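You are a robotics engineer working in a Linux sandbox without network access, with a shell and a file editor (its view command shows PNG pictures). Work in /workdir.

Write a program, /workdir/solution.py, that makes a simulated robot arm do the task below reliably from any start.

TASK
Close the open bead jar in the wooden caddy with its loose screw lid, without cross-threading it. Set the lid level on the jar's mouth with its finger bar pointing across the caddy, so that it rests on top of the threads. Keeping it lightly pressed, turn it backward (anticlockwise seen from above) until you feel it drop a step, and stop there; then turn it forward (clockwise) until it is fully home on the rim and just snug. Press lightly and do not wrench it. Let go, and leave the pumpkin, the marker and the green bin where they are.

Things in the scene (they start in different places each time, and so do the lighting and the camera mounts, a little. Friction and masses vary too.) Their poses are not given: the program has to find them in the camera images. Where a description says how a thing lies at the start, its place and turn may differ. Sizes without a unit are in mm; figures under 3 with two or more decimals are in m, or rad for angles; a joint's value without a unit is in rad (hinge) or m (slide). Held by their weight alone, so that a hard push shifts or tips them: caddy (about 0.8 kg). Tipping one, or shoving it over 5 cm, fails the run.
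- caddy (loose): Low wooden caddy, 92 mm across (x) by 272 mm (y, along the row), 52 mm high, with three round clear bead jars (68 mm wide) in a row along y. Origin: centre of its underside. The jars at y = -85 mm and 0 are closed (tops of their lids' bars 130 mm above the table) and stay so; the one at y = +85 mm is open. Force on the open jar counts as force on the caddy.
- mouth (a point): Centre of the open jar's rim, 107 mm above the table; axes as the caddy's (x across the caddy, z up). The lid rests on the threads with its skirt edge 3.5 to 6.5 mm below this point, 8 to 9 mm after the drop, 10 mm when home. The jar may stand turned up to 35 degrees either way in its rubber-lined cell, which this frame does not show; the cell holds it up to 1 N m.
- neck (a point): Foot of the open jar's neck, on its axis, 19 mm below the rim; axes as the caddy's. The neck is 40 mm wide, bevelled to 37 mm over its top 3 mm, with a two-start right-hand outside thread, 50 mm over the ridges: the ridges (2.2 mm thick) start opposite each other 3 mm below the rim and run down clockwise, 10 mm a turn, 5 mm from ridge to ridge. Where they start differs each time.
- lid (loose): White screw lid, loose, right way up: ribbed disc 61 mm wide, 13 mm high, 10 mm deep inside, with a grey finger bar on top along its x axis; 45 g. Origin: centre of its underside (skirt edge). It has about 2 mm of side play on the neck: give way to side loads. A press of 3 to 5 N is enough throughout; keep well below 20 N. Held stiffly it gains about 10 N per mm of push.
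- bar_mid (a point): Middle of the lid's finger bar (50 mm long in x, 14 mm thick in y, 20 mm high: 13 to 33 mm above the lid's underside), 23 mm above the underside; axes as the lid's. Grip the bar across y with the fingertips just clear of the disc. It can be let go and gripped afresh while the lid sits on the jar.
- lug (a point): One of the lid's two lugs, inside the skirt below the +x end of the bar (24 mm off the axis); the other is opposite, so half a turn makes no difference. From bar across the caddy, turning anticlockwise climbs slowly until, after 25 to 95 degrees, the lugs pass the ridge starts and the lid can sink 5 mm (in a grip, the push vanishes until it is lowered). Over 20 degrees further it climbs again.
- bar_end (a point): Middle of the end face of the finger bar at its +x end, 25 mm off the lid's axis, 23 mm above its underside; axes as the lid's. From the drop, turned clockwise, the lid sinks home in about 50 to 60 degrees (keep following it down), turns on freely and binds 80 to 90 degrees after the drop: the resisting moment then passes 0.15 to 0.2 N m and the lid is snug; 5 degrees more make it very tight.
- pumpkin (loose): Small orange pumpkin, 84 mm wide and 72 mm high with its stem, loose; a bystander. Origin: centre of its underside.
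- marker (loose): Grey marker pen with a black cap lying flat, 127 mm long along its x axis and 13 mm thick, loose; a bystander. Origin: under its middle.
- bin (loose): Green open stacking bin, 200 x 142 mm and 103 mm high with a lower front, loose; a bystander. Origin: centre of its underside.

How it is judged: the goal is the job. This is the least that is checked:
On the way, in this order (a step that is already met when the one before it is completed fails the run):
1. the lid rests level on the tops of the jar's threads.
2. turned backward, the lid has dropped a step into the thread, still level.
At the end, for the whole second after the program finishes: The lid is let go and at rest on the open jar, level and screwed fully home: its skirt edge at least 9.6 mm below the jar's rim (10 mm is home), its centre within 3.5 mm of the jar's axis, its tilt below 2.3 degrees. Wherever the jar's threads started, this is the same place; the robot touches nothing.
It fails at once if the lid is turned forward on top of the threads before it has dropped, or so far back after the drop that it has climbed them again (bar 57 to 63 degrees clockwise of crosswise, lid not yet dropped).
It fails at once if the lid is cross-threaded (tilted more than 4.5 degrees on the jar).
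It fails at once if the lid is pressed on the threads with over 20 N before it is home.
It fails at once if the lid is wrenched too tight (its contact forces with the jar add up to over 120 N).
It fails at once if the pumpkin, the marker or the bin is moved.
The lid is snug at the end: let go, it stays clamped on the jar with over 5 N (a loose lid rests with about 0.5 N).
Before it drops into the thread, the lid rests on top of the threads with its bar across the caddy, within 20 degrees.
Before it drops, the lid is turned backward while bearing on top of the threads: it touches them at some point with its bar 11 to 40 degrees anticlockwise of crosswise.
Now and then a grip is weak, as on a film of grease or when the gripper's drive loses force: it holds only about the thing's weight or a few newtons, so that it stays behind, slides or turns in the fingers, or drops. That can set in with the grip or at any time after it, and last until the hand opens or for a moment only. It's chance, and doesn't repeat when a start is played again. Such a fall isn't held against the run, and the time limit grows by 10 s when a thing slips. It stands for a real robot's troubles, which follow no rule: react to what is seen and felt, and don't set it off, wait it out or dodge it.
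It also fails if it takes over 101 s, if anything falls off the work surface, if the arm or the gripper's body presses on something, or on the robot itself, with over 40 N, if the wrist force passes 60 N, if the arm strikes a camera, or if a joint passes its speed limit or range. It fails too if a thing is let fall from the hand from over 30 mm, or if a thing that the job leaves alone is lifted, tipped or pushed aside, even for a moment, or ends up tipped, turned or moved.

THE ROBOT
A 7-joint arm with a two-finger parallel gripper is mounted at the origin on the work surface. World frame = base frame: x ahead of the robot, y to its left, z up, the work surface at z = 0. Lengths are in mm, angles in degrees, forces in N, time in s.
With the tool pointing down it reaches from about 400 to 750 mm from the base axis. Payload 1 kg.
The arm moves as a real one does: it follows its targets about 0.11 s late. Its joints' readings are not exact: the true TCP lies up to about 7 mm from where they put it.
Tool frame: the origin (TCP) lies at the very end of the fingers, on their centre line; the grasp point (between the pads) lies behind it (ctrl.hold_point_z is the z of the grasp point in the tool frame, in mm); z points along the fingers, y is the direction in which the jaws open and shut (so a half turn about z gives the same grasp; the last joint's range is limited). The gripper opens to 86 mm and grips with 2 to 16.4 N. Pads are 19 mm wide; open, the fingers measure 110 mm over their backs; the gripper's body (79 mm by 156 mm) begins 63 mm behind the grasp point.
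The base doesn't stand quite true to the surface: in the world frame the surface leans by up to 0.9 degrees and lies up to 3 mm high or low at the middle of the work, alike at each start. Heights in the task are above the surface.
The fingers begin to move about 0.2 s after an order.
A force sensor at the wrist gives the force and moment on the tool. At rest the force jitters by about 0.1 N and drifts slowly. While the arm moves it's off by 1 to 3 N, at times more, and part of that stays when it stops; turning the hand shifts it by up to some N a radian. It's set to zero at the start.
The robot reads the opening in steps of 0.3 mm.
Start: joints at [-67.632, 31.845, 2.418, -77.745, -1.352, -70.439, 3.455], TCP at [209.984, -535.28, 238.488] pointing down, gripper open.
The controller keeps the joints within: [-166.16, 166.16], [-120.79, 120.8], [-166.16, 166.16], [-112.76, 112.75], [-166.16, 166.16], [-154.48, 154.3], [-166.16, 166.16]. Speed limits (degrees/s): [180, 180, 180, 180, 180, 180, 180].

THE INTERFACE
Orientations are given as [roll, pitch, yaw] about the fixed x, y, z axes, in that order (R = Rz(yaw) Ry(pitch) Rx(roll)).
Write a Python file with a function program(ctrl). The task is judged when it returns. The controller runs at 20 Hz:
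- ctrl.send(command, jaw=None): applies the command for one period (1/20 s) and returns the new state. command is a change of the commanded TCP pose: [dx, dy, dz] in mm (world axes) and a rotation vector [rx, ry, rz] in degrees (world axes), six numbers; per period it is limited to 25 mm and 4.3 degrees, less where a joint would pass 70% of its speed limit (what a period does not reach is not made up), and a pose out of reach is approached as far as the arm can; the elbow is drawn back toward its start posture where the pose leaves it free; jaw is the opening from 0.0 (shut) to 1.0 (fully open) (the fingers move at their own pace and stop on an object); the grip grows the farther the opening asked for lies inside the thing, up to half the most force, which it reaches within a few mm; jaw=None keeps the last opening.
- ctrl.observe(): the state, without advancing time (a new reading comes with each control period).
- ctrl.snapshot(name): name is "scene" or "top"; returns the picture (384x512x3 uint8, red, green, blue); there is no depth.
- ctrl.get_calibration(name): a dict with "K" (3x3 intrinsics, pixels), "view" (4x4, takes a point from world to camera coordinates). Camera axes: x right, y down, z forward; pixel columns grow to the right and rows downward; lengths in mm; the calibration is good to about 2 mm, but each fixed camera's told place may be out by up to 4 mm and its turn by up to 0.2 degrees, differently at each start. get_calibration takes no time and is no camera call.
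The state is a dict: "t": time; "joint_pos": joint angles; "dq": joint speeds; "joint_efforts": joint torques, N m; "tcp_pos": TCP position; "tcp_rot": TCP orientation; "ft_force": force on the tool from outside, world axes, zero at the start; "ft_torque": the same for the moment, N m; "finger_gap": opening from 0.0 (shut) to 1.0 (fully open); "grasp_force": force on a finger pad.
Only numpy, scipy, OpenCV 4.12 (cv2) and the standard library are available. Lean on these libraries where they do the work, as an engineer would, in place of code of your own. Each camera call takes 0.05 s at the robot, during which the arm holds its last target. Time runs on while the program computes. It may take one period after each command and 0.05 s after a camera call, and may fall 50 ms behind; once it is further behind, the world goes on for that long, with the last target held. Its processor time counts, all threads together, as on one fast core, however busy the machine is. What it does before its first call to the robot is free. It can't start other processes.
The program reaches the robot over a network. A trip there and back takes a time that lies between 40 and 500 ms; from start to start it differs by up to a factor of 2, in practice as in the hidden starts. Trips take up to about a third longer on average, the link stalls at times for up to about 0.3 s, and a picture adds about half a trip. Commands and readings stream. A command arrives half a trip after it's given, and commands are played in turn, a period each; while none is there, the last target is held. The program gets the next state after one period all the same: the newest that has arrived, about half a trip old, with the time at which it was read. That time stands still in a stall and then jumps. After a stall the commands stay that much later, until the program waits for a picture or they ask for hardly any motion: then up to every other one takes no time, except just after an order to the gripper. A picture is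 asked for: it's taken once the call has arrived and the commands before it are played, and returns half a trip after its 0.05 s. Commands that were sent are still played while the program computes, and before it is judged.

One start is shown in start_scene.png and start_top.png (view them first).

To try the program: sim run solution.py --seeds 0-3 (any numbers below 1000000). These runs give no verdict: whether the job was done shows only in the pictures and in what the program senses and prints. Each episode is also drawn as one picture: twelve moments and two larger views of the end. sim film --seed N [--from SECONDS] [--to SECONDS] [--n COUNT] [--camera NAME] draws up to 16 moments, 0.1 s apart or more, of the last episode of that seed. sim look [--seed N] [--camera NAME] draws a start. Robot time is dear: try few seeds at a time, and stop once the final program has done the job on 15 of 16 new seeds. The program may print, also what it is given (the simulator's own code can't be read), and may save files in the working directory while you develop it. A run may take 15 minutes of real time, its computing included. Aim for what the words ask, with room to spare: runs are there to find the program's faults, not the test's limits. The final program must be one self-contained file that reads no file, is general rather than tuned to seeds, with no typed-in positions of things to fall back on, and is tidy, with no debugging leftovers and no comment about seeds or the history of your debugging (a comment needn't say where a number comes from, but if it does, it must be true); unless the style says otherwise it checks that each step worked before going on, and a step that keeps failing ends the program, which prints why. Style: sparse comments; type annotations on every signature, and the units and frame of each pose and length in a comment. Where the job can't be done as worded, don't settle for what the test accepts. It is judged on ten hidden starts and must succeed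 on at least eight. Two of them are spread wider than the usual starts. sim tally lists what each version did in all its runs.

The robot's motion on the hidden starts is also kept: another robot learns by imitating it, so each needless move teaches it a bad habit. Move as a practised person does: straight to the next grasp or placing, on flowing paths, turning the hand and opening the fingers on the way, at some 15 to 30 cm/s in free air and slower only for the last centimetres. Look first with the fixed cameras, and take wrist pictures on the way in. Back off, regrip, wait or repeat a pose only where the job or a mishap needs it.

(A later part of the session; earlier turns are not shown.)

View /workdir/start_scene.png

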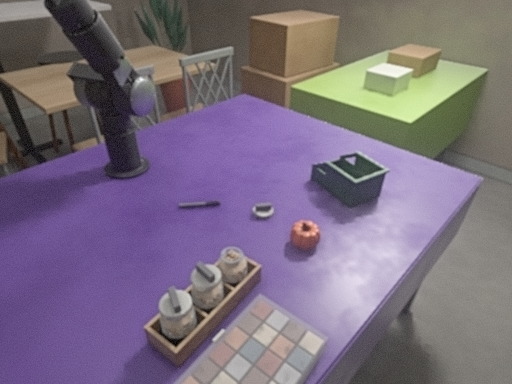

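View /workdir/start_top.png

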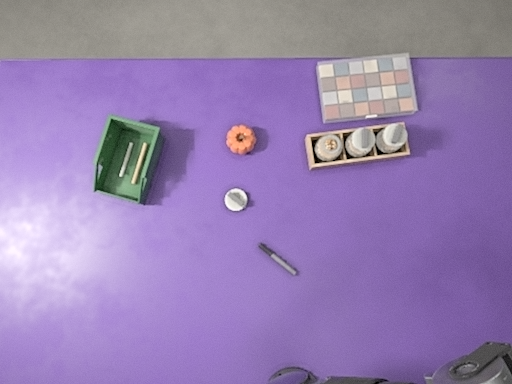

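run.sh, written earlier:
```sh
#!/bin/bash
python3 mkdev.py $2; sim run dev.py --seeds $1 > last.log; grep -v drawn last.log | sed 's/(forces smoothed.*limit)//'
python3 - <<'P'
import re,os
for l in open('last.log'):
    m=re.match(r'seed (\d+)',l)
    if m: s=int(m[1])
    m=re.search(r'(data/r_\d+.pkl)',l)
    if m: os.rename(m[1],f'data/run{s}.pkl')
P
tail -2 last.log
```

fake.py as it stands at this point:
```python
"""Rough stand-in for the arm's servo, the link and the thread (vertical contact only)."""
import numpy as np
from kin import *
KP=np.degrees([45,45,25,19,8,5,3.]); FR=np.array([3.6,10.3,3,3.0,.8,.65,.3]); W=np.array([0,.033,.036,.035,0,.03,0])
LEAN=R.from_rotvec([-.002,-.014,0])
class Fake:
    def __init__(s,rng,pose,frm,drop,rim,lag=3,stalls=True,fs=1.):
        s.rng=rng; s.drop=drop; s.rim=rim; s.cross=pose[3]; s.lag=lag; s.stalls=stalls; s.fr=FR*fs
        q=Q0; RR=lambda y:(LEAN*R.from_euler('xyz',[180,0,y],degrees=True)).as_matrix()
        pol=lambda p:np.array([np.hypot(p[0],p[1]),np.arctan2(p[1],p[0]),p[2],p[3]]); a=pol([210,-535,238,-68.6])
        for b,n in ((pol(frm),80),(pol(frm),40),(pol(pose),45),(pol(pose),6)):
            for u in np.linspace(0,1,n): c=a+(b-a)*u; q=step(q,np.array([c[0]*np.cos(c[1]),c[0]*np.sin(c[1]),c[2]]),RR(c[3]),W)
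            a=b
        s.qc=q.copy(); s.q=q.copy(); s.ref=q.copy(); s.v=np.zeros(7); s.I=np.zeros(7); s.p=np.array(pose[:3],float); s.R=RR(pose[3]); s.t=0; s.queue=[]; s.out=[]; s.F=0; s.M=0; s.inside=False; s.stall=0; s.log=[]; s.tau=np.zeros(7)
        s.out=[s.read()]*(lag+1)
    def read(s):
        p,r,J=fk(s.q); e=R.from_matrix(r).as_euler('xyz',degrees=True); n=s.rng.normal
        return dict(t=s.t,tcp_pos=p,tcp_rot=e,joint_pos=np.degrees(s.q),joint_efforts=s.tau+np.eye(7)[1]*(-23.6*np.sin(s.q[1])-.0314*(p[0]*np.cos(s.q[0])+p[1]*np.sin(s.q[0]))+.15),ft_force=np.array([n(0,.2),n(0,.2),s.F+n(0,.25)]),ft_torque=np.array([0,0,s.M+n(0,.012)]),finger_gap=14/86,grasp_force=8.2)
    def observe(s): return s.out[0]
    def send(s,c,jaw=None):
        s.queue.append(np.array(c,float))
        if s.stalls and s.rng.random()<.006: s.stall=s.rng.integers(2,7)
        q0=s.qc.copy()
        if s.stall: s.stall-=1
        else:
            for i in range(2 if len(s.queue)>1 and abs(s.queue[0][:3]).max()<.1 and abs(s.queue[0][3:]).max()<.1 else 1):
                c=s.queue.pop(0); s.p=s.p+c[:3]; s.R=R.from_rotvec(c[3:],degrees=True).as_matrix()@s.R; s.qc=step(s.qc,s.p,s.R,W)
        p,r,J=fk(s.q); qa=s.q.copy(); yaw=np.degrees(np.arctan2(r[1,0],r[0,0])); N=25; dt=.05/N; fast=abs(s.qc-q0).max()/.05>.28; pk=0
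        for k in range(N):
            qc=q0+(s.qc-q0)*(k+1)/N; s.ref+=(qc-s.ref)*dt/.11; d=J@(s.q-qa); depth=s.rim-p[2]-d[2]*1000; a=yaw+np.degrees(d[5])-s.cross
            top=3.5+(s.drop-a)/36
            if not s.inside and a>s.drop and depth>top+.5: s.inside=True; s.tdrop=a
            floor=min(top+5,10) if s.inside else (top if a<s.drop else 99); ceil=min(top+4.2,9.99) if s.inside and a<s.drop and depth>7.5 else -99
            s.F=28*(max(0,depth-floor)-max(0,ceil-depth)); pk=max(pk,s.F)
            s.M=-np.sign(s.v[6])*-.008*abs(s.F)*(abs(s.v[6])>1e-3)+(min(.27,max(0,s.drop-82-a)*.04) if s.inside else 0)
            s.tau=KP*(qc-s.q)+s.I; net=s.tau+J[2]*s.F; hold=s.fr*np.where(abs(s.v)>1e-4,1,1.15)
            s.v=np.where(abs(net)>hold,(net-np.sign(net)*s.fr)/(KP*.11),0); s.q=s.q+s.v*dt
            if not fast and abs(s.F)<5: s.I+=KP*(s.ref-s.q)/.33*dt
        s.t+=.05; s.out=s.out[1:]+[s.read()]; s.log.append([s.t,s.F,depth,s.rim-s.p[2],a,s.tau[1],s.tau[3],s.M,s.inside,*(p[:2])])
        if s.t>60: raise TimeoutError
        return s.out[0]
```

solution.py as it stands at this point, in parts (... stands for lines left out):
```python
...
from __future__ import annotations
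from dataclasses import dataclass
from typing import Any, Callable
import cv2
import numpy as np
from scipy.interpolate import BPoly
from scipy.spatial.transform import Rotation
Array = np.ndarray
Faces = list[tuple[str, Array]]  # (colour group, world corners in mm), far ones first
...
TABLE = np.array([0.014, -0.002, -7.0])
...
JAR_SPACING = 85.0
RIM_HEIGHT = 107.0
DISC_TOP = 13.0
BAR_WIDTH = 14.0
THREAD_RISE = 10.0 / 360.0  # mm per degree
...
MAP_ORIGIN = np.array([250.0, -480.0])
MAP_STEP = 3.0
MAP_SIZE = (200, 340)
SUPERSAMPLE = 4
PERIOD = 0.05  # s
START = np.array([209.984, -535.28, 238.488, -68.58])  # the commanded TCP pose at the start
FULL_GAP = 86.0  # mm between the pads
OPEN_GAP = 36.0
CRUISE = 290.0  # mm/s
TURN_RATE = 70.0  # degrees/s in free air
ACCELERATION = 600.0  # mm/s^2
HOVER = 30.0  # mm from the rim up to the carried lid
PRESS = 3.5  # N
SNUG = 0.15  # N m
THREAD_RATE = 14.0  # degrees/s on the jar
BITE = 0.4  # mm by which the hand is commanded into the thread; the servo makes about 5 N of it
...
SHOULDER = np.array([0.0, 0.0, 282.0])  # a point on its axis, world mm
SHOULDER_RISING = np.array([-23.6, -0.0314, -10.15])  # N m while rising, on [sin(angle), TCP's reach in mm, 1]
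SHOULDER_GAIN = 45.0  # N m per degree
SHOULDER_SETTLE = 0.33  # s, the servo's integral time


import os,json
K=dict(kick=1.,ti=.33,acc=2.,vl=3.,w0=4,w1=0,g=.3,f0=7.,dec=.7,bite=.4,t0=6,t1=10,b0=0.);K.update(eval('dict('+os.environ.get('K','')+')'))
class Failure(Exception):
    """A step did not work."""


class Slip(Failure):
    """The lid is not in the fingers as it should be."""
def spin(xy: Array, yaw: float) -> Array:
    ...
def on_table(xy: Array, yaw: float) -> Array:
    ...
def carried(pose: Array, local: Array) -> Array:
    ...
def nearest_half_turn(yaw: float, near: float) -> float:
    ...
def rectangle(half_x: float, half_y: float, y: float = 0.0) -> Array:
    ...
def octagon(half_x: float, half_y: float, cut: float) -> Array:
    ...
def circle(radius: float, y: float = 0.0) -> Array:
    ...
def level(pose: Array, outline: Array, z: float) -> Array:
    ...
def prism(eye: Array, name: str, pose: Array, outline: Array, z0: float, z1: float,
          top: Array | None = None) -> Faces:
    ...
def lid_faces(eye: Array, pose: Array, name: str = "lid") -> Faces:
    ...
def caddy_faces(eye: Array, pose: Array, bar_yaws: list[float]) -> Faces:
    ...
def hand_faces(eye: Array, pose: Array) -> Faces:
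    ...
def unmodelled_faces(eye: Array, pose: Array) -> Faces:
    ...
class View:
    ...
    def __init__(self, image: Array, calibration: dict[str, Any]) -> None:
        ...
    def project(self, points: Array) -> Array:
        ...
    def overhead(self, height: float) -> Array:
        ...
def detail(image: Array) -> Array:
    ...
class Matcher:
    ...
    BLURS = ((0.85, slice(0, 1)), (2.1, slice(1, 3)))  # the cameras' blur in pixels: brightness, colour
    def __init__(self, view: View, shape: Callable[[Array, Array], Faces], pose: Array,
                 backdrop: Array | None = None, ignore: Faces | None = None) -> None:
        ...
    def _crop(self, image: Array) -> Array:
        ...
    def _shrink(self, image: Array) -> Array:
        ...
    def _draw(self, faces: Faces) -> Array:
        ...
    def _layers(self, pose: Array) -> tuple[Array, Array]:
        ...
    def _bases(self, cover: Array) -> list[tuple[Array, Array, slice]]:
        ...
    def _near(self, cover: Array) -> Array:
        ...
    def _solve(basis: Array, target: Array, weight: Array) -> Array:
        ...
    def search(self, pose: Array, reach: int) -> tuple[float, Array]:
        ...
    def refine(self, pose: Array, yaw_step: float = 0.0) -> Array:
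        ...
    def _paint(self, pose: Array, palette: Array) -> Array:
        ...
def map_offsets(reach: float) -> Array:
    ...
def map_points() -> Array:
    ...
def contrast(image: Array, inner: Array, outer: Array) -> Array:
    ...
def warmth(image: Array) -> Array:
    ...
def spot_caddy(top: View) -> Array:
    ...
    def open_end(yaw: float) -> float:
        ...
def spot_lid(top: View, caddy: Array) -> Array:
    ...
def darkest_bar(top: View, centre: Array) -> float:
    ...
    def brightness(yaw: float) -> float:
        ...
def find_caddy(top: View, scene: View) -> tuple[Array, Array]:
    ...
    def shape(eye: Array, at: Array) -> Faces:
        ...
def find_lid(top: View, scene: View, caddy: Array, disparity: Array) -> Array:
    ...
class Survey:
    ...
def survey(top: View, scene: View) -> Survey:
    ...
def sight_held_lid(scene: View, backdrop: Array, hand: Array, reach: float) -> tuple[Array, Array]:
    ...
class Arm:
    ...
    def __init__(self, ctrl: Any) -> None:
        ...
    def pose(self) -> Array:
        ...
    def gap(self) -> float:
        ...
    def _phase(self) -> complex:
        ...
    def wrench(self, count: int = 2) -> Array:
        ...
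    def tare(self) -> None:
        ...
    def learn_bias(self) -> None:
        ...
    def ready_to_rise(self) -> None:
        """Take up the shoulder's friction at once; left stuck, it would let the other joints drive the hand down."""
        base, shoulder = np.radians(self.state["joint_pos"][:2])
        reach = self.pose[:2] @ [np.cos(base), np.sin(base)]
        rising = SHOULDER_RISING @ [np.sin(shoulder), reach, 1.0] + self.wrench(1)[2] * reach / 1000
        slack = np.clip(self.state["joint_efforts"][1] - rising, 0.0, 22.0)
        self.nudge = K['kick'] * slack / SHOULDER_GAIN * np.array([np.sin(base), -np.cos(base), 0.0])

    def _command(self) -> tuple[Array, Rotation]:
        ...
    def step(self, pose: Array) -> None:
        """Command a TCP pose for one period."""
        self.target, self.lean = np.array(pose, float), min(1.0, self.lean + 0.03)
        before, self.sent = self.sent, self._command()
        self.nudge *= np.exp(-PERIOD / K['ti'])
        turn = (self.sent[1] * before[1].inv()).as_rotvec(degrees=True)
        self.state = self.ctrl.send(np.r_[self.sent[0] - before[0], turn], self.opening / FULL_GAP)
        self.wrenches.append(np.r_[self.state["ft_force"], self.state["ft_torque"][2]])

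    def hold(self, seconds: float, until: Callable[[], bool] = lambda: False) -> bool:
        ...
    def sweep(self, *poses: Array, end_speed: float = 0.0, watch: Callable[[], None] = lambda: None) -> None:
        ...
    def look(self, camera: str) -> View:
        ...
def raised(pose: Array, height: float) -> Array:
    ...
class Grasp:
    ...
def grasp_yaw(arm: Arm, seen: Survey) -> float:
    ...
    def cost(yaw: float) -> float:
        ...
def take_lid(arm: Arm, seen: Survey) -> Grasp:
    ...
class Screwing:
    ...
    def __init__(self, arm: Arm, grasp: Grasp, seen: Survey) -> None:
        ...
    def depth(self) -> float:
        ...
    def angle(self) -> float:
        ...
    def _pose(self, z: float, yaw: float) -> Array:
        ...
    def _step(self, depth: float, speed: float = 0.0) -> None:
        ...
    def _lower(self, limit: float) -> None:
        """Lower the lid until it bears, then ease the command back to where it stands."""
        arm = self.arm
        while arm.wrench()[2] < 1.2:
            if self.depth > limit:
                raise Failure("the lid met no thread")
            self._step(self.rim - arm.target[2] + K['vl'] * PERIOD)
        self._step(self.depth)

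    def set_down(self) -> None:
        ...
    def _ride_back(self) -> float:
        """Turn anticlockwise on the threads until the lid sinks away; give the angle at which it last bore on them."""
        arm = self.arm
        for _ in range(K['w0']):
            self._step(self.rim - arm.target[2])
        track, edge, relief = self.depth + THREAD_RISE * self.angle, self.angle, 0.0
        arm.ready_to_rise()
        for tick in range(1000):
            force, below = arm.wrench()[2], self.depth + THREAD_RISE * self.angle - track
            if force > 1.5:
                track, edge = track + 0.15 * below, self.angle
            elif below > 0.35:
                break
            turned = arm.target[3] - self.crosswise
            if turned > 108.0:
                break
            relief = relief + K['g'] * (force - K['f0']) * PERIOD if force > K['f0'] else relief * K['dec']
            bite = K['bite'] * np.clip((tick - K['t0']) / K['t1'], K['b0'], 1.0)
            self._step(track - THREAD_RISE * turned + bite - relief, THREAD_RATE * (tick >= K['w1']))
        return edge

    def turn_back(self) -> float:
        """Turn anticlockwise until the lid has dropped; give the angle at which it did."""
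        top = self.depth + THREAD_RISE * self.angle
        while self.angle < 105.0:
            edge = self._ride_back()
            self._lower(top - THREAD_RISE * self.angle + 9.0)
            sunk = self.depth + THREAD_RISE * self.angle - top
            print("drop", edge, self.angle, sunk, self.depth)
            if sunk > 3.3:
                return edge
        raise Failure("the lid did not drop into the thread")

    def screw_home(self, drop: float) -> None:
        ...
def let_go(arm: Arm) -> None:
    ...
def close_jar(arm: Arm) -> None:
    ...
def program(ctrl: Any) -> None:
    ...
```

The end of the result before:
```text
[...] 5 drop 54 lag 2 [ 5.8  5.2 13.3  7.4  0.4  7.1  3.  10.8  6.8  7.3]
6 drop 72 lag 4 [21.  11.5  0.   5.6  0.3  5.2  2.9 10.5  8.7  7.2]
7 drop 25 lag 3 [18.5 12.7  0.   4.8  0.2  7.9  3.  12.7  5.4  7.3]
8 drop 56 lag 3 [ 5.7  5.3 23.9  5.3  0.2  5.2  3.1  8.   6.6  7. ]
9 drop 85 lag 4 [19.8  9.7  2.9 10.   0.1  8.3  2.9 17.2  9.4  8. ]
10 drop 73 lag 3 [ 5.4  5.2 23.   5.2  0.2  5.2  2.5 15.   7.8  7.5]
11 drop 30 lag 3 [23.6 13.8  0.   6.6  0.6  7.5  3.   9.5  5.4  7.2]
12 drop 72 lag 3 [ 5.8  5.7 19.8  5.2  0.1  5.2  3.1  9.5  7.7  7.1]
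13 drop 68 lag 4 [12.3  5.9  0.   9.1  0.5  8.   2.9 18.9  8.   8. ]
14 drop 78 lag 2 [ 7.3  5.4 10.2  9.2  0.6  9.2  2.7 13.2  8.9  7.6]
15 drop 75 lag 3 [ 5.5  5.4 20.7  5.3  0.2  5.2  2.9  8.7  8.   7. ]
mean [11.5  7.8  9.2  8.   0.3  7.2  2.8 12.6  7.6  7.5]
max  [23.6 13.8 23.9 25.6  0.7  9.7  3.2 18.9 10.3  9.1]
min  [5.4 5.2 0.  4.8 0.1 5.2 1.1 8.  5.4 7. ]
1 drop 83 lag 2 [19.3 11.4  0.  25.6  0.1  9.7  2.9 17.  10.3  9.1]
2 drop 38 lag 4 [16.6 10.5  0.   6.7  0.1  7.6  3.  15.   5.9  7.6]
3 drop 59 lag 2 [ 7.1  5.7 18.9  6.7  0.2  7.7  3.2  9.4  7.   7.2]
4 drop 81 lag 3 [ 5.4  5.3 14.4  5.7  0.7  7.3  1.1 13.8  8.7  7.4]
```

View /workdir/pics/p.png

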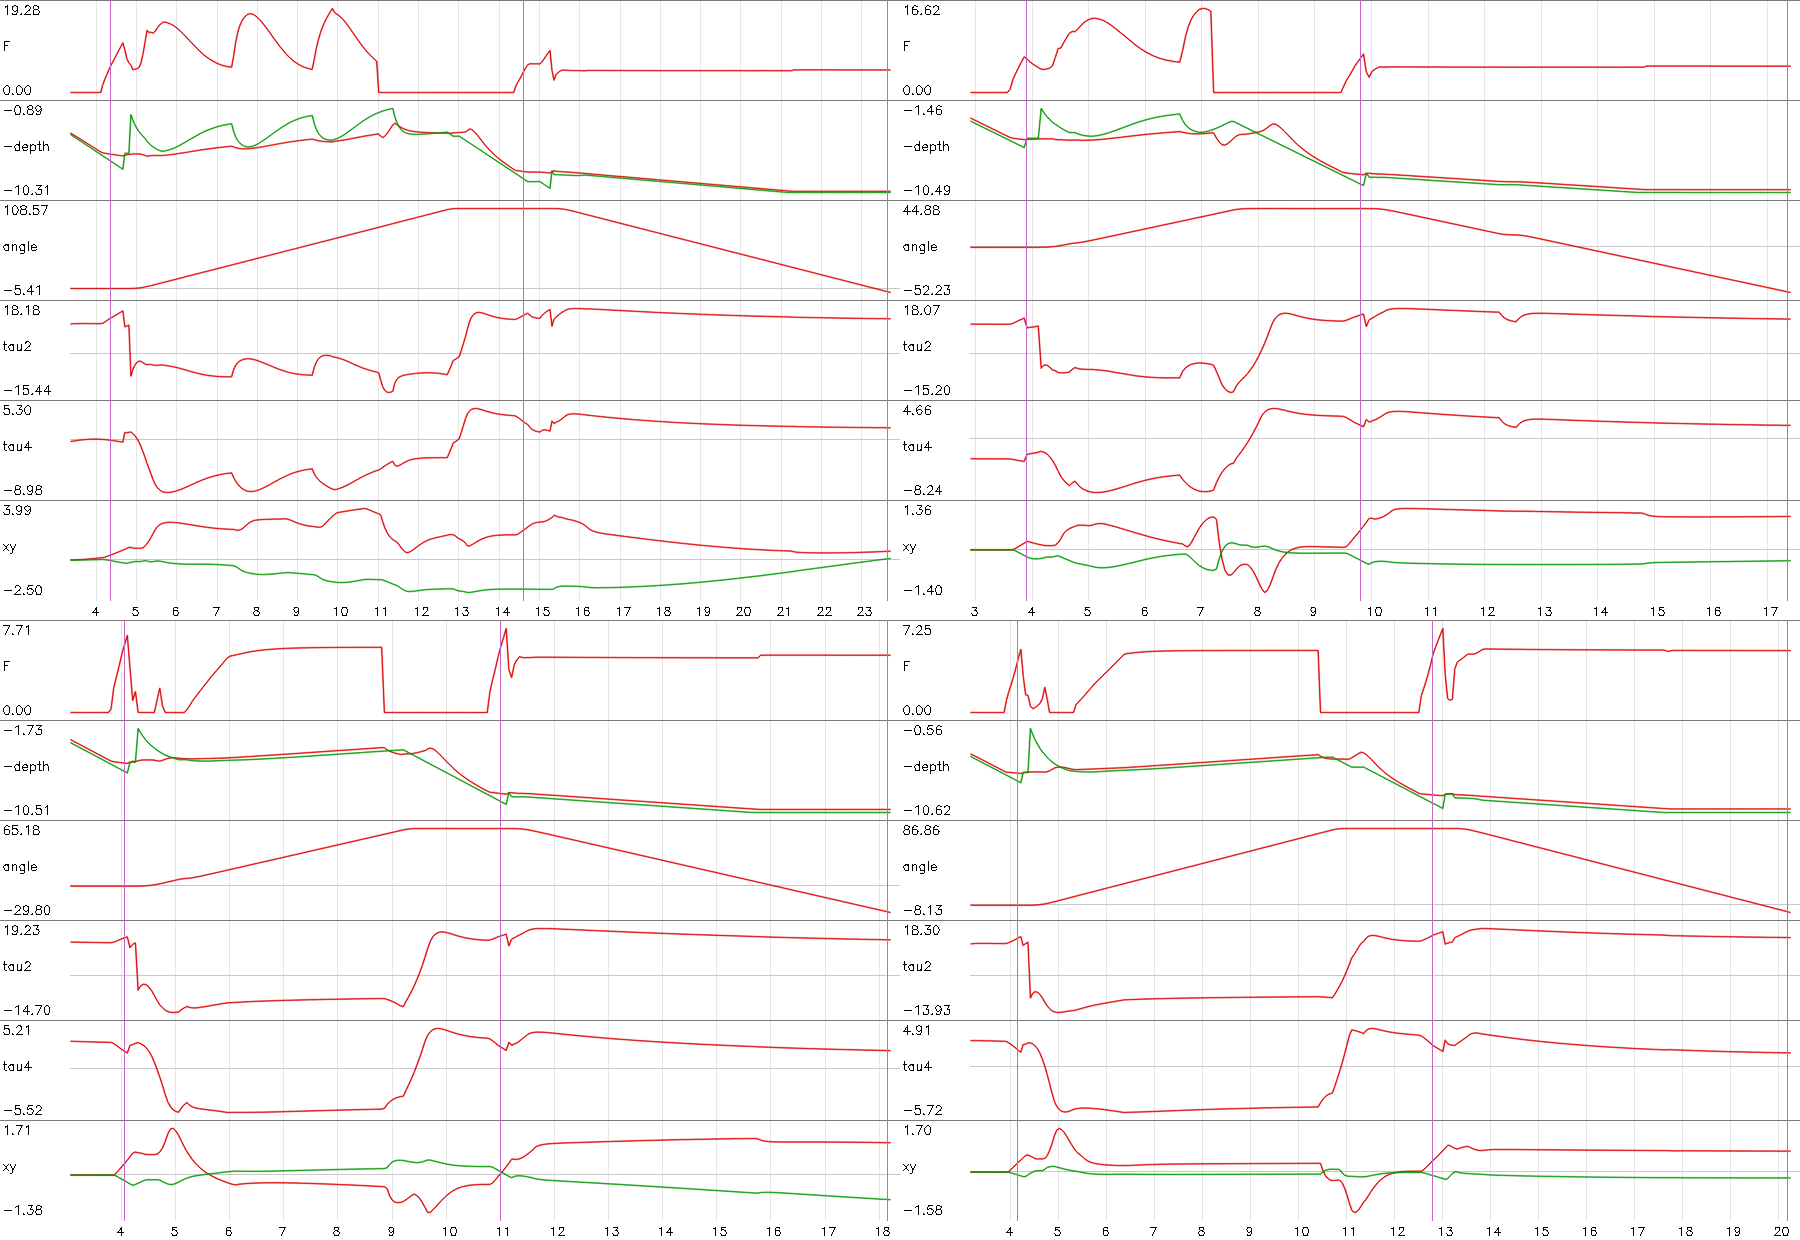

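```bash
cd /workdir; python3 - <<'E'
s=open('solution.py').read()
a=s.index("        for _ in range(K['w0']):"); b=s.index("        return edge\n\n    def turn_back")
s=s[:a]+'''        track, edge, relief = self.depth + THREAD_RISE * self.angle, self.angle, 0.0
        self._step(self.depth - K['up'])
        for tick in range(40):
            if tick >= K['w0'] and arm.wrench()[2] < K['fe']:
                break
            self._step(self.rim - arm.target[2] - K['ve'] * PERIOD * (tick >= K['w0']))
        arm.ready_to_rise()
        for tick in range(1000):
            force, below = arm.wrench()[2], self.depth + THREAD_RISE * self.angle - track
            turned = arm.target[3] - self.crosswise
            if force > 1.5:
                track, edge = track + 0.15 * below, self.angle
            elif below > 0.35 or (tick > 25 and arm.wrench(7)[2] > 3.0):
                break
            if turned > 106.0:
                break
            relief = relief + K['g'] * (force - K['f0']) * PERIOD if force > K['f0'] else relief * (K['dec'] if force < 5.0 else 1)
            bite = np.interp(tick, [K['t0'], K['t0'] + K['t1']], [K['b0'], K['bite']])
            self._step(track - THREAD_RISE * turned + bite - relief, THREAD_RATE * (tick >= K['w1']))
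'''+s[b:]
s=s.replace("b0=0.)","b0=0.,up=.2,fe=3.5,ve=1.5)")
open('solution.py','w').write(s)
E
export OMP_NUM_THREADS=1 OPENBLAS_NUM_THREADS=1; for k in "" "up=.5" "w0=7" "kick=1.15" "kick=.85" "w1=4" "w1=4,kick=1.15" "acc=.7" "acc=1,w1=3" "b0=-.2" "t0=10" "ti=.4" "vl=2.3" "fe=2.5"; do echo "== $k"; K=$k python3 tf.py 40 | grep -v -e ^min -e ^back; done
```

```text
== 
25 FAIL Failure('the lid binds before it is home') drop 94 peak 15.9
mean [10.2  6.2 13.5  5.8  0.4  6.6  2.9 11.8  8.3  7.3]
max  [22.8 11.6 47.3 12.5  0.7 12.4  3.3 20.3 13.   8.4]
== up=.5
25 FAIL Failure('the lid binds before it is home') drop 94 peak 15.9
mean [10.2  6.1 14.9  5.8  0.4  6.6  2.9 11.9  8.3  7.3]
max  [22.9 11.2 52.7 12.5  0.7 12.4  3.3 20.3 13.1  8.4]
== w0=7
mean [10.1  6.2 13.8  6.   0.4  6.8  2.9 12.   8.4  7.3]
max  [22.2 12.1 45.5 12.5  0.7 15.9  3.3 20.1 13.3  8.3]
== kick=1.15
25 FAIL Failure('the lid binds before it is home') drop 94 peak 15.9
mean [10.2  6.1 14.8  5.8  0.4  6.6  2.9 11.8  8.3  7.3]
max  [22.8 11.6 49.1 12.5  0.7 12.4  3.3 20.3 13.   8.4]
== kick=.85
25 FAIL Failure('the lid binds before it is home') drop 94 peak 15.9
mean [10.5  6.4 10.2  5.9  0.4  6.6  2.9 11.9  8.3  7.3]
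max  [22.8 11.6 30.9 12.5  0.7 12.4  3.3 20.3 13.1  8.4]
== w1=4
mean [10.1  6.4 13.   6.1  0.4  6.8  2.8 12.1  8.5  7.3]
max  [21.9 11.6 32.2 12.5  0.7 15.9  3.3 20.1 13.8  8.3]
== w1=4,kick=1.15
mean [ 9.9  6.3 15.   6.1  0.4  6.8  2.8 12.1  8.5  7.3]
max  [21.9 11.6 47.5 12.5  0.7 15.9  3.3 20.1 13.7  8.3]
== acc=.7
mean [10.4  6.2 13.5  6.   0.4  6.7  2.9 11.9  8.7  7.6]
max  [22.7 11.2 36.1 12.2  1.1 12.7  3.4 19.6 14.1  8.6]
== acc=1,w1=3
mean [10.4  6.4 13.4  6.   0.4  6.7  2.9 11.9  8.6  7.5]
max  [22.8 11.3 36.1 12.2  1.1 12.7  3.5 19.6 12.7  8.5]
== b0=-.2
25 FAIL Failure('the lid binds before it is home') drop 94 peak 15.9
mean [10.   6.2 14.5  5.8  0.4  6.6  2.9 11.9  8.3  7.3]
max  [21.6 11.6 47.3 12.5  0.7 12.4  3.3 20.3 13.   8.4]
== t0=10
25 FAIL Failure('the lid binds before it is home') drop 94 peak 15.9
mean [10.2  6.1 13.9  5.8  0.4  6.6  2.9 11.8  8.3  7.3]
max  [22.8 11.6 47.3 12.5  0.7 12.4  3.3 20.3 13.1  8.4]
== ti=.4
25 FAIL Failure('the lid binds before it is home') drop 94 peak 15.9
mean [10.2  6.1 15.6  5.8  0.4  6.6  2.9 11.9  8.3  7.3]
max  [22.8 11.6 54.5 12.5  0.7 12.4  3.3 20.3 13.   8.4]
== vl=2.3
mean [ 8.4  5.6 14.4  6.   0.4  6.3  2.9 12.4  8.6  7.3]
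max  [23.  10.  47.3 12.5  0.7 14.4  3.4 23.6 13.7  8.6]
== fe=2.5
25 FAIL Failure('the lid binds before it is home') drop 94 peak 15.9
mean [10.2  6.2 14.3  5.8  0.4  6.5  2.9 11.7  8.3  7.3]
max  [22.8 11.6 47.3 12.5  0.7 12.4  3.3 20.3 13.   8.4]
```

```bash
cd /workdir; export OMP_NUM_THREADS=1 OPENBLAS_NUM_THREADS=1; python3 tf.py 26 v | head -30; python3 tf.py d 1 2 6 25
```

View /workdir/pics/p.png

```text
back: max med off% | over derr | fwd max min past | times
0 drop 67 lag 4 [ 5.5  5.5  0.   8.9  0.3  8.6  2.9 12.1  8.   7.5]
1 drop 83 lag 2 [11.4  5.5 13.7  3.9  0.3  6.5  3.1 13.5  9.1  7.3]
2 drop 38 lag 4 [ 6.1  3.8 21.3  6.7  0.2  7.9  3.1 14.3  6.1  7.5]
3 drop 59 lag 2 [ 7.1  5.6 22.9  6.   0.2  7.7  3.2 10.1  7.   7.2]
4 drop 81 lag 3 [ 5.4  5.3 17.3  5.   0.7  7.8  2.3 13.8  8.8  7.4]
5 drop 54 lag 2 [ 5.8  5.1 18.7  7.4  0.3  7.1  3.  10.8  6.8  7.3]
6 drop 72 lag 4 [ 5.6  5.3 13.4  5.6  0.5  5.2  3.  10.5  9.3  7.2]
7 drop 25 lag 3 [19.9 11.3  0.   4.8  0.2  8.5  3.2 12.   7.4  7.2]
8 drop 56 lag 3 [ 5.6  5.3 25.8  4.6  0.2  5.2  3.1  8.   6.6  6.9]
9 drop 85 lag 4 [18.   7.2  0.   5.8  0.6  5.1  2.9 13.  11.5  7.4]
10 drop 73 lag 3 [ 5.3  5.2 21.1  4.5  0.2  5.2  2.5 15.   7.8  7.4]
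11 drop 30 lag 3 [22.1 10.2  0.   5.2  0.6  5.2  2.9  8.1  7.4  7. ]
12 drop 72 lag 3 [ 5.7  5.6 18.8  4.5  0.1  5.2  3.1  9.5  7.7  7. ]
13 drop 68 lag 4 [17.3  7.9  0.   5.6  0.3  7.8  2.4 15.4 10.4  7.5]
14 drop 78 lag 2 [ 7.3  5.4 14.5  7.8  0.6  8.1  2.9 12.5  8.9  7.5]
15 drop 75 lag 3 [ 5.4  5.4 21.4  4.6  0.2  5.2  2.9  8.7  8.   7. ]
16 drop 86 lag 2 [ 5.7  5.7 17.9 12.5  0.5 12.4  3.2 20.3  9.9  8.4]
17 drop 55 lag 3 [ 5.5  3.9 28.   8.1  0.2  7.3  2.9 11.5  7.   7.4]
18 drop 70 lag 4 [ 6.1  5.5  9.4  6.3  0.2  9.   3.  11.9  8.8  7.3]
19 drop 80 lag 2 [20.1  7.   0.   4.4  0.5  5.2  2.7 10.3 10.8  7.1]
20 drop 32 lag 3 [ 5.6  1.8 40.   4.6  0.2  5.2  3.1  8.7  4.8  7. ]
21 drop 55 lag 4 [14.6  7.3  1.6  5.6  0.3  5.2  3.  10.4  8.6  7.2]
22 drop 85 lag 2 [ 5.5  5.5  3.6 10.7  0.7 11.1  3.  17.3  9.5  8. ]
23 drop 39 lag 2 [ 5.4  5.2  7.6  4.4  0.7  5.2  2.6 17.3  5.3  7.6]
24 drop 86 lag 3 [ 5.8  5.7 16.5  4.9  0.5  5.2  3.1  8.4  8.8  7. ]
25 FAIL Failure('the lid binds before it is home') drop 94 peak 15.9
mean [ 9.1  5.9 13.3  6.1  0.4  6.9  2.9 12.1  8.1  7.3]
max  [22.1 11.3 40.  12.5  0.7 12.4  3.2 20.3 11.5  8.4]
min  [5.3 1.8 0.  3.9 0.1 5.1 2.3 8.  4.8 6.9]
1 drop 83 lag 2 [11.4  5.5 13.7  3.9  0.3  6.5  3.1 13.5  9.1  7.3]
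2 drop 38 lag 4 [ 6.1  3.8 21.3  6.7  0.2  7.9  3.1 14.3  6.1  7.5]
6 drop 72 lag 4 [ 5.6  5.3 13.4  5.6  0.5  5.2  3.  10.5  9.3  7.2]
25 FAIL Failure('the lid binds before it is home') drop 94 peak 15.9
```

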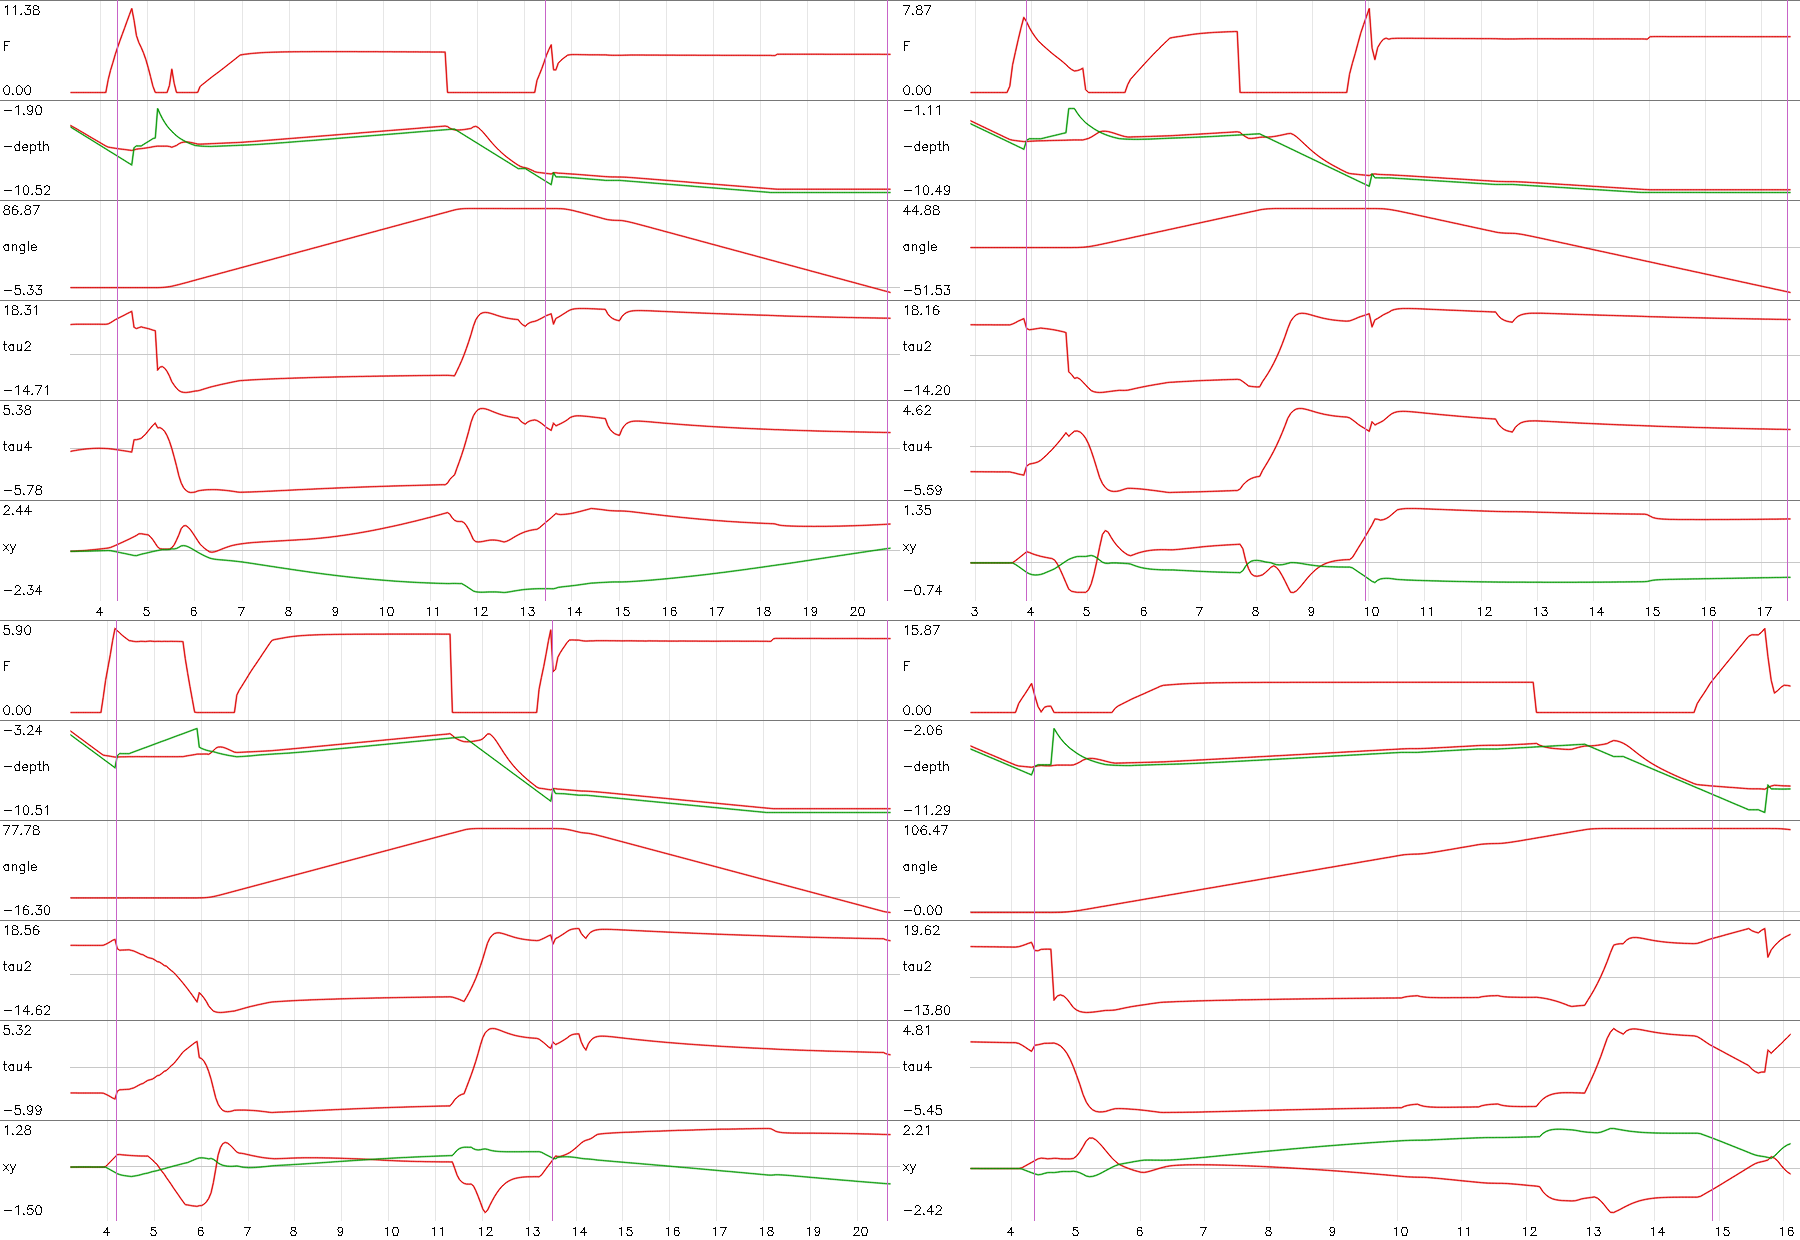

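```bash
cd /workdir; python3 - <<'E'
s=open('fake.py').read()
s=s.replace("s.stall=s.rng.integers(2,7)","s.stall=max(0,s.rng.integers(2,7)-len(s.queue)+1)").replace("random()<.006","random()<.008")
open('fake.py','w').write(s)
s=open('solution.py').read()
a=s.index("        self._step(self.depth - K['up'])"); b=s.index("        arm.ready_to_rise()")
s=s[:a]+s[b:]
s=s.replace("self.nudge *= np.exp(-PERIOD / K['ti'])","self.nh=getattr(self,'nh',0)-1\n        if self.nh<0: self.nudge *= np.exp(-PERIOD / K['ti'])").replace("self.nudge = K['kick'] * slack /","self.nh=K['nh']\n        self.nudge = (K['kick'] * slack + K['ex']) /")
s=s.replace("ve=1.5)","ve=1.5,nh=2,ex=3.)").replace("""* PERIOD)
        self._step(self.depth)
""","""* PERIOD)
""")
open('solution.py','w').write(s)
s=open('tf.py').read()
s=s.replace("    else:\n        O=",'''    elif sys.argv[1]=='opt':
        base=dict(P.K); rng=np.random.default_rng(1); sd=dict(kick=.08,ti=.04,acc=.5,w1=1.5,nh=1,ex=1.5,t0=2,t1=3,b0=.15,bite=.08); lo=dict(acc=.7,w1=0,nh=0,t0=0,t1=2,bite=.3)
        def ev(K):
            P.K.update(K)
            with Pool(4) as p: O=p.map(one,range(48))
            r=np.array([o[1] if o[1] is not None else np.full(10,30.) for o in O]); return (np.maximum(r[:,0]-7,0)**2).mean()/4+r[:,2].mean()/4+r[:,8].mean()*.5,r
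        best,r=ev(base); print(best,r.mean(0),r.max(0))
        for it in range(int(sys.argv[2])):
            c=dict(base)
            for k in rng.choice(list(sd),3,replace=False): c[k]=max(lo.get(k,-9),round(c[k]+rng.normal()*sd[k],0 if k in('w1','nh','t0','t1') else 2))
            v,r=ev(c)
            if v<best: best,base=v,c; print(round(v,2),{k:float(c[k]) for k in sd},r.mean(0),r.max(0),flush=True)
    else:
        O=''')
open('tf.py','w').write(s)
E
export OMP_NUM_THREADS=1 OPENBLAS_NUM_THREADS=1; time python3 tf.py opt 90
```

```text
9.721024504954721 [ 6.4  4.9 23.3  7.2  0.4  7.6  3.6 11.5  7.3  7.3] [12.4  6.1 53.7 10.   0.7 11.8  4.1 13.3  9.6  7.7]
8.78 {'kick': 1.0, 'ti': 0.33, 'acc': 2.0, 'w1': 1.0, 'nh': 1.0, 'ex': 3.0, 't0': 6.0, 't1': 11.0, 'b0': 0.0, 'bite': 0.4} [ 6.4  5.  19.4  7.1  0.4  7.4  3.6 11.4  7.3  7.3] [12.4  6.7 50.  10.   0.7 11.9  4.1 13.4  9.7  7.7]
8.41 {'kick': 1.0, 'ti': 0.33, 'acc': 2.0, 'w1': 1.0, 'nh': 1.0, 'ex': 3.0, 't0': 6.0, 't1': 11.0, 'b0': 0.09, 'bite': 0.4} [ 6.4  5.1 18.   7.1  0.4  7.4  3.6 11.4  7.3  7.3] [12.4  6.8 47.6 10.   0.7 11.9  4.1 13.4  9.7  7.7]
8.37 {'kick': 1.0, 'ti': 0.31, 'acc': 2.0, 'w1': 0.0, 'nh': 1.0, 'ex': 3.0, 't0': 6.0, 't1': 11.0, 'b0': 0.09, 'bite': 0.4} [ 6.4  5.1 17.9  7.2  0.4  7.6  3.6 11.5  7.3  7.3] [12.4  6.4 45.1 10.   0.7 11.9  4.1 13.3  9.6  7.7]
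8.22 {'kick': 1.0, 'ti': 0.31, 'acc': 2.0, 'w1': 1.0, 'nh': 1.0, 'ex': 3.0, 't0': 3.0, 't1': 11.0, 'b0': 0.09, 'bite': 0.36} [ 6.4  5.1 16.2  7.1  0.4  7.3  3.6 11.4  7.3  7.3] [15.5  6.6 40.4 10.   0.7 11.6  4.1 13.4 10.2  7.7]
8.1 {'kick': 0.95, 'ti': 0.31, 'acc': 2.0, 'w1': 1.0, 'nh': 1.0, 'ex': 3.0, 't0': 3.0, 't1': 7.0, 'b0': 0.09, 'bite': 0.36} [ 6.7  5.3 12.8  7.1  0.4  7.3  3.6 11.4  7.3  7.3] [18.5  7.5 38.6 10.   0.7 11.7  4.2 13.4 10.3  7.7]
7.07 {'kick': 0.95, 'ti': 0.31, 'acc': 2.02, 'w1': 1.0, 'nh': 1.0, 'ex': 2.24, 't0': 3.0, 't1': 9.0, 'b0': 0.09, 'bite': 0.36} [ 6.4  5.2 12.6  7.2  0.4  7.4  3.6 11.5  7.3  7.3] [12.4  6.8 42.3 10.   0.7 11.7  4.1 13.4  9.7  7.7]
6.75 {'kick': 0.95, 'ti': 0.31, 'acc': 1.26, 'w1': 0.0, 'nh': 1.0, 'ex': 2.24, 't0': 3.0, 't1': 9.0, 'b0': 0.09, 'bite': 0.5} [ 6.7  5.7 11.2  7.3  0.4  7.4  3.5 11.6  7.3  7.5] [12.4  7.1 34.5 10.   0.7 11.8  4.1 13.6  9.8  7.8]
6.68 {'kick': 0.95, 'ti': 0.31, 'acc': 1.69, 'w1': 0.0, 'nh': 1.0, 'ex': 2.24, 't0': 3.0, 't1': 9.0, 'b0': 0.09, 'bite': 0.5} [ 6.7  5.7 11.   7.2  0.3  7.5  3.6 11.5  7.3  7.4] [12.4  7.2 33.3  9.8  0.7 11.8  4.1 13.4  9.8  7.7]
6.59 {'kick': 0.92, 'ti': 0.31, 'acc': 1.44, 'w1': 0.0, 'nh': 1.0, 'ex': 2.24, 't0': 3.0, 't1': 9.0, 'b0': 0.09, 'bite': 0.43} [ 6.7  5.5 10.5  7.3  0.4  7.6  3.5 11.6  7.3  7.4] [12.4  7.1 36.2 10.   0.7 11.4  4.1 13.6  9.8  7.8]
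6.59 {'kick': 0.92, 'ti': 0.31, 'acc': 1.44, 'w1': 0.0, 'nh': 1.0, 'ex': 2.24, 't0': 3.0, 't1': 9.0, 'b0': 0.11, 'bite': 0.43} [ 6.7  5.5 10.4  7.3  0.4  7.6  3.5 11.6  7.3  7.4] [12.4  7.2 36.2 10.   0.7 11.6  4.1 13.6  9.9  7.8]
6.56 {'kick': 0.92, 'ti': 0.31, 'acc': 1.6, 'w1': 0.0, 'nh': 1.0, 'ex': 2.24, 't0': 4.0, 't1': 9.0, 'b0': 0.11, 'bite': 0.43} [ 6.6  5.5 10.5  7.2  0.3  7.6  3.5 11.6  7.3  7.4] [12.4  7.1 35.1  9.9  0.7 11.7  4.1 13.4  9.8  7.7]
6.35 {'kick': 0.92, 'ti': 0.34, 'acc': 1.6, 'w1': 0.0, 'nh': 1.0, 'ex': 1.78, 't0': 4.0, 't1': 9.0, 'b0': 0.11, 'bite': 0.57} [ 6.9  5.8  9.6  7.2  0.3  7.6  3.5 11.5  7.3  7.4] [12.4  7.3 33.3  9.9  0.7 11.9  4.1 13.4  9.8  7.7]
6.3 {'kick': 0.92, 'ti': 0.34, 'acc': 1.6, 'w1': 0.0, 'nh': 1.0, 'ex': 1.96, 't0': 4.0, 't1': 9.0, 'b0': 0.19, 'bite': 0.52} [ 6.8  5.7  9.4  7.2  0.3  7.5  3.5 11.5  7.3  7.4] [12.4  7.3 35.1  9.9  0.7 11.9  4.1 13.4  9.8  7.7]
6.26 {'kick': 0.92, 'ti': 0.34, 'acc': 2.4, 'w1': 0.0, 'nh': 1.0, 'ex': 1.96, 't0': 4.0, 't1': 9.0, 'b0': 0.19, 'bite': 0.58} [ 7.   6.   9.1  7.2  0.4  7.5  3.6 11.5  7.2  7.3] [12.4  7.8 30.4 10.   0.7 11.8  4.1 13.6  9.8  7.7]

real	9m16.539s
user	35m54.854s
sys	0m5.514s
```

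```bash
cd /workdir; python3 - <<'E'
import re
s=open('solution.py').read()
s=s.replace("K.update(eval","K.update(kick=.97,ex=2.2,nh=1,t0=4,t1=9,b0=.05);K.update(eval")
open('solution.py','w').write(s)
E
cat > x_probe.py <<'E'

def close_jar(arm):
    seen = survey(arm.look("top"), arm.look("scene"))
    grasp = take_lid(arm, seen)
    hover = raised(seen.mouth, 50 + grasp.reach + grasp.height_error)
    above = raised(arm.target, hover[2] - arm.target[2] + 5.0)
    arm.sweep(above, above, hover); arm.hold(0.3); arm.look('scene')
    arm.sweep(raised(hover,-20)); arm.hold(.3)
    lid = Screwing(arm, grasp, seen); ax0=lid.axis.copy(); print('grasp',grasp)
    def go(xy,depth,yaw): arm.sweep(np.r_[xy-spin(lid.offset,yaw),lid.rim-depth,yaw])
    y0=lid.crosswise; c=ax0.copy()
    for d in ((0,0),(-3,0),(3,0),(-2,3),(-2,-3)):
        c=ax0+spin(np.array(d,float),y0); go(c,-2.5,y0); arm.hold(.4); arm.tare()
        while arm.wrench()[2]<1.2 and lid.rim-arm.target[2]<2.8: arm.step(arm.target-[0,0,.2,0])
        arm.hold(.3); print('try',d,round(lid.depth,2),arm.wrench(4))
        if lid.depth>2.3: break
        arm.sweep(raised(arm.target,4))
    else: return
    res={}
    for yaw in (y0,y0+90):
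        go(c,2.6,yaw) if yaw==y0 else (go(c,-1,y0),go(c,-1,yaw),arm.hold(.3),go(c,2.6,yaw))
        arm.hold(.6); arm.tare(); u=spin(np.array([1.,0]),yaw); hit=[]
        for sg in (1,-1):
            n=0
            while (arm.wrench(3)[:2]@u*sg>-.9) and n<75: arm.step(arm.target+np.r_[u*sg*.15,0,0]); n+=1
            hit.append((arm.pose[:2]+spin(lid.offset,yaw)-ax0)@u); print('hit',round(hit[-1],2),round(lid.depth,2),arm.wrench(3))
        c=c+u*(np.mean(hit)-(c-ax0)@u); res[yaw]=np.mean(hit); go(c,2.6,yaw)
    print('TRUTH',c-ax0,'ax0',ax0,'offset',lid.offset)
    go(c,-30,y0+90); arm.hold(.4); arm.look('scene')
E
./run.sh 3,4,6,9 x_probe.py; for s in 3 4 6 9; do cp data/run$s.pkl data/probe$s.pkl; done
```

```text
seed 3: ran (23.49 s, 0.78 s of it while the program computed)
  peaks : {'wrist_N': 7.63, 'joint_speed': 0.49}
  printed:
    touch [0.15 0.09 2.93 0.  ]
    scores 0.6057628989219666 0.5243040323257446
    inhand 2.9070091153750846 -1.8566472604881143 corr [-0.64 -1.69] reach 12.90998406676607 hand [-1.41  4.94 -3.52  0.01]
    grasp Grasp(pose=array([ 500.39,  250.8 ,   15.33, -121.19]), reach=np.float64(12.90998406676607), height_error=np.float64(2.9349511368349877))
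    try (0, 0) 0.43 [-1.03  0.7   6.05 -0.01]
    try (-3, 0) 0.4 [-0.79  0.28  7.56 -0.01]
    try (3, 0) -0.39 [-1.2   0.41  2.3  -0.  ]
    try (-2, 3) 0.44 [-0.51 -0.11  6.05 -0.01]
    try (-2, -3) 0.47 [-1.71  1.22  5.68 -0.01]
    data/r_1799227470512093936.pkl
seed 4: ran (31.34 s, 0.8 s of it while the program computed)
  peaks : {'wrist_N': 9.38, 'joint_speed': 0.36}
  printed:
    touch [-0.03  0.06  2.95  0.  ]
    scores 0.5002294182777405 0.6179857850074768
    inhand 6.5938583590286575 0.9280780479025607 corr [ 1.32 -5.4 ] reach 13.095534015479748 hand [-8.75  8.13 -3.35  0.  ]
    grasp Grasp(pose=array([495.09, 337.49,  15.32,  22.17]), reach=np.float64(13.095534015479748), height_error=np.float64(2.9547956387545327))
    try (0, 0) 2.88 [ 0.12  0.19  0.28 -0.01]
    hit 10.67 2.61 [-0.26 -0.01  0.31 -0.  ]
    hit 0.63 2.65 [ 0.75  0.22 -0.74 -0.01]
    hit 2.12 1.7 [-0.53 -0.91  1.94  0.  ]
    hit 1.97 1.69 [ 0.08  1.01  2.22 -0.04]
    TRUTH [6.01 0.06] ax0 [558.36 -59.98] offset [6.59 0.  ]
    data/r_1799227496556787444.pkl
seed 6: ran (27.81 s, 0.7 s of it while the program computed)
  peaks : {'wrist_N': 6.17, 'joint_speed': 0.35}
  printed:
    touch [-0.02 -0.01  2.78 -0.01]
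    scores 0.6794131994247437 0.5996644794940948
    inhand 7.209083678449519 -0.6774450193493782 corr [-1.98 -2.8 ] reach 13.598031937564265 hand [-3.24  5.67 -2.73  0.  ]
    grasp Grasp(pose=array([540.24, 115.85,  16.73, -31.54]), reach=np.float64(13.598031937564265), height_error=np.float64(2.784123005196406))
    try (0, 0) 2.93 [ 0.07 -0.23  0.45 -0.  ]
    hit 1.23 2.8 [-1.1   0.04  0.36  0.01]
    hit -4.61 2.36 [ 0.91 -0.02  0.22  0.01]
    hit 4.5 2.5 [-0.21 -0.93  0.1   0.  ]
    hit -1.2 2.61 [0.05 0.92 0.23 0.01]
    TRUTH [-1.52  1.81] ax0 [478.31 -92.96] offset [7.21 0.  ]
    data/r_1799227472438830051.pkl
seed 9: ran (30.27 s, 0.83 s of it while the program computed)
  peaks : {'wrist_N': 4.1, 'joint_speed': 0.49}
  printed:
    touch [ 0.08 -0.01  3.04  0.  ]
    scores 0.4827098846435547 0.6808138489723206
    inhand 9.39670150008857 1.3223484716423015 corr [ -7.79 -10.35] reach 13.016768625473322 hand [-5.6   6.78 -3.55 -0.  ]
    grasp Grasp(pose=array([ 621.  ,  249.56,   17.31, -110.04]), reach=np.float64(13.016768625473322), height_error=np.float64(3.038867715764569))
    try (0, 0) 2.93 [ 0.02 -0.23  0.09  0.01]
    hit 1.49 2.77 [-1.12  0.03  0.5  -0.01]
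    hit -4.64 2.64 [ 0.9   0.62  0.21 -0.01]
    hit 6.83 2.45 [ 0.2  -0.93  0.21  0.01]
    hit -0.28 2.73 [-0.29  1.08  0.61  0.  ]
    TRUTH [-2.26  2.85] ax0 [ 471.36 -119.49] offset [9.4 0. ]
    data/r_1799227482091062236.pkl
4 run
seed 9 drawn, picture: /workdir/pics/film_29_9.png
4 run
```

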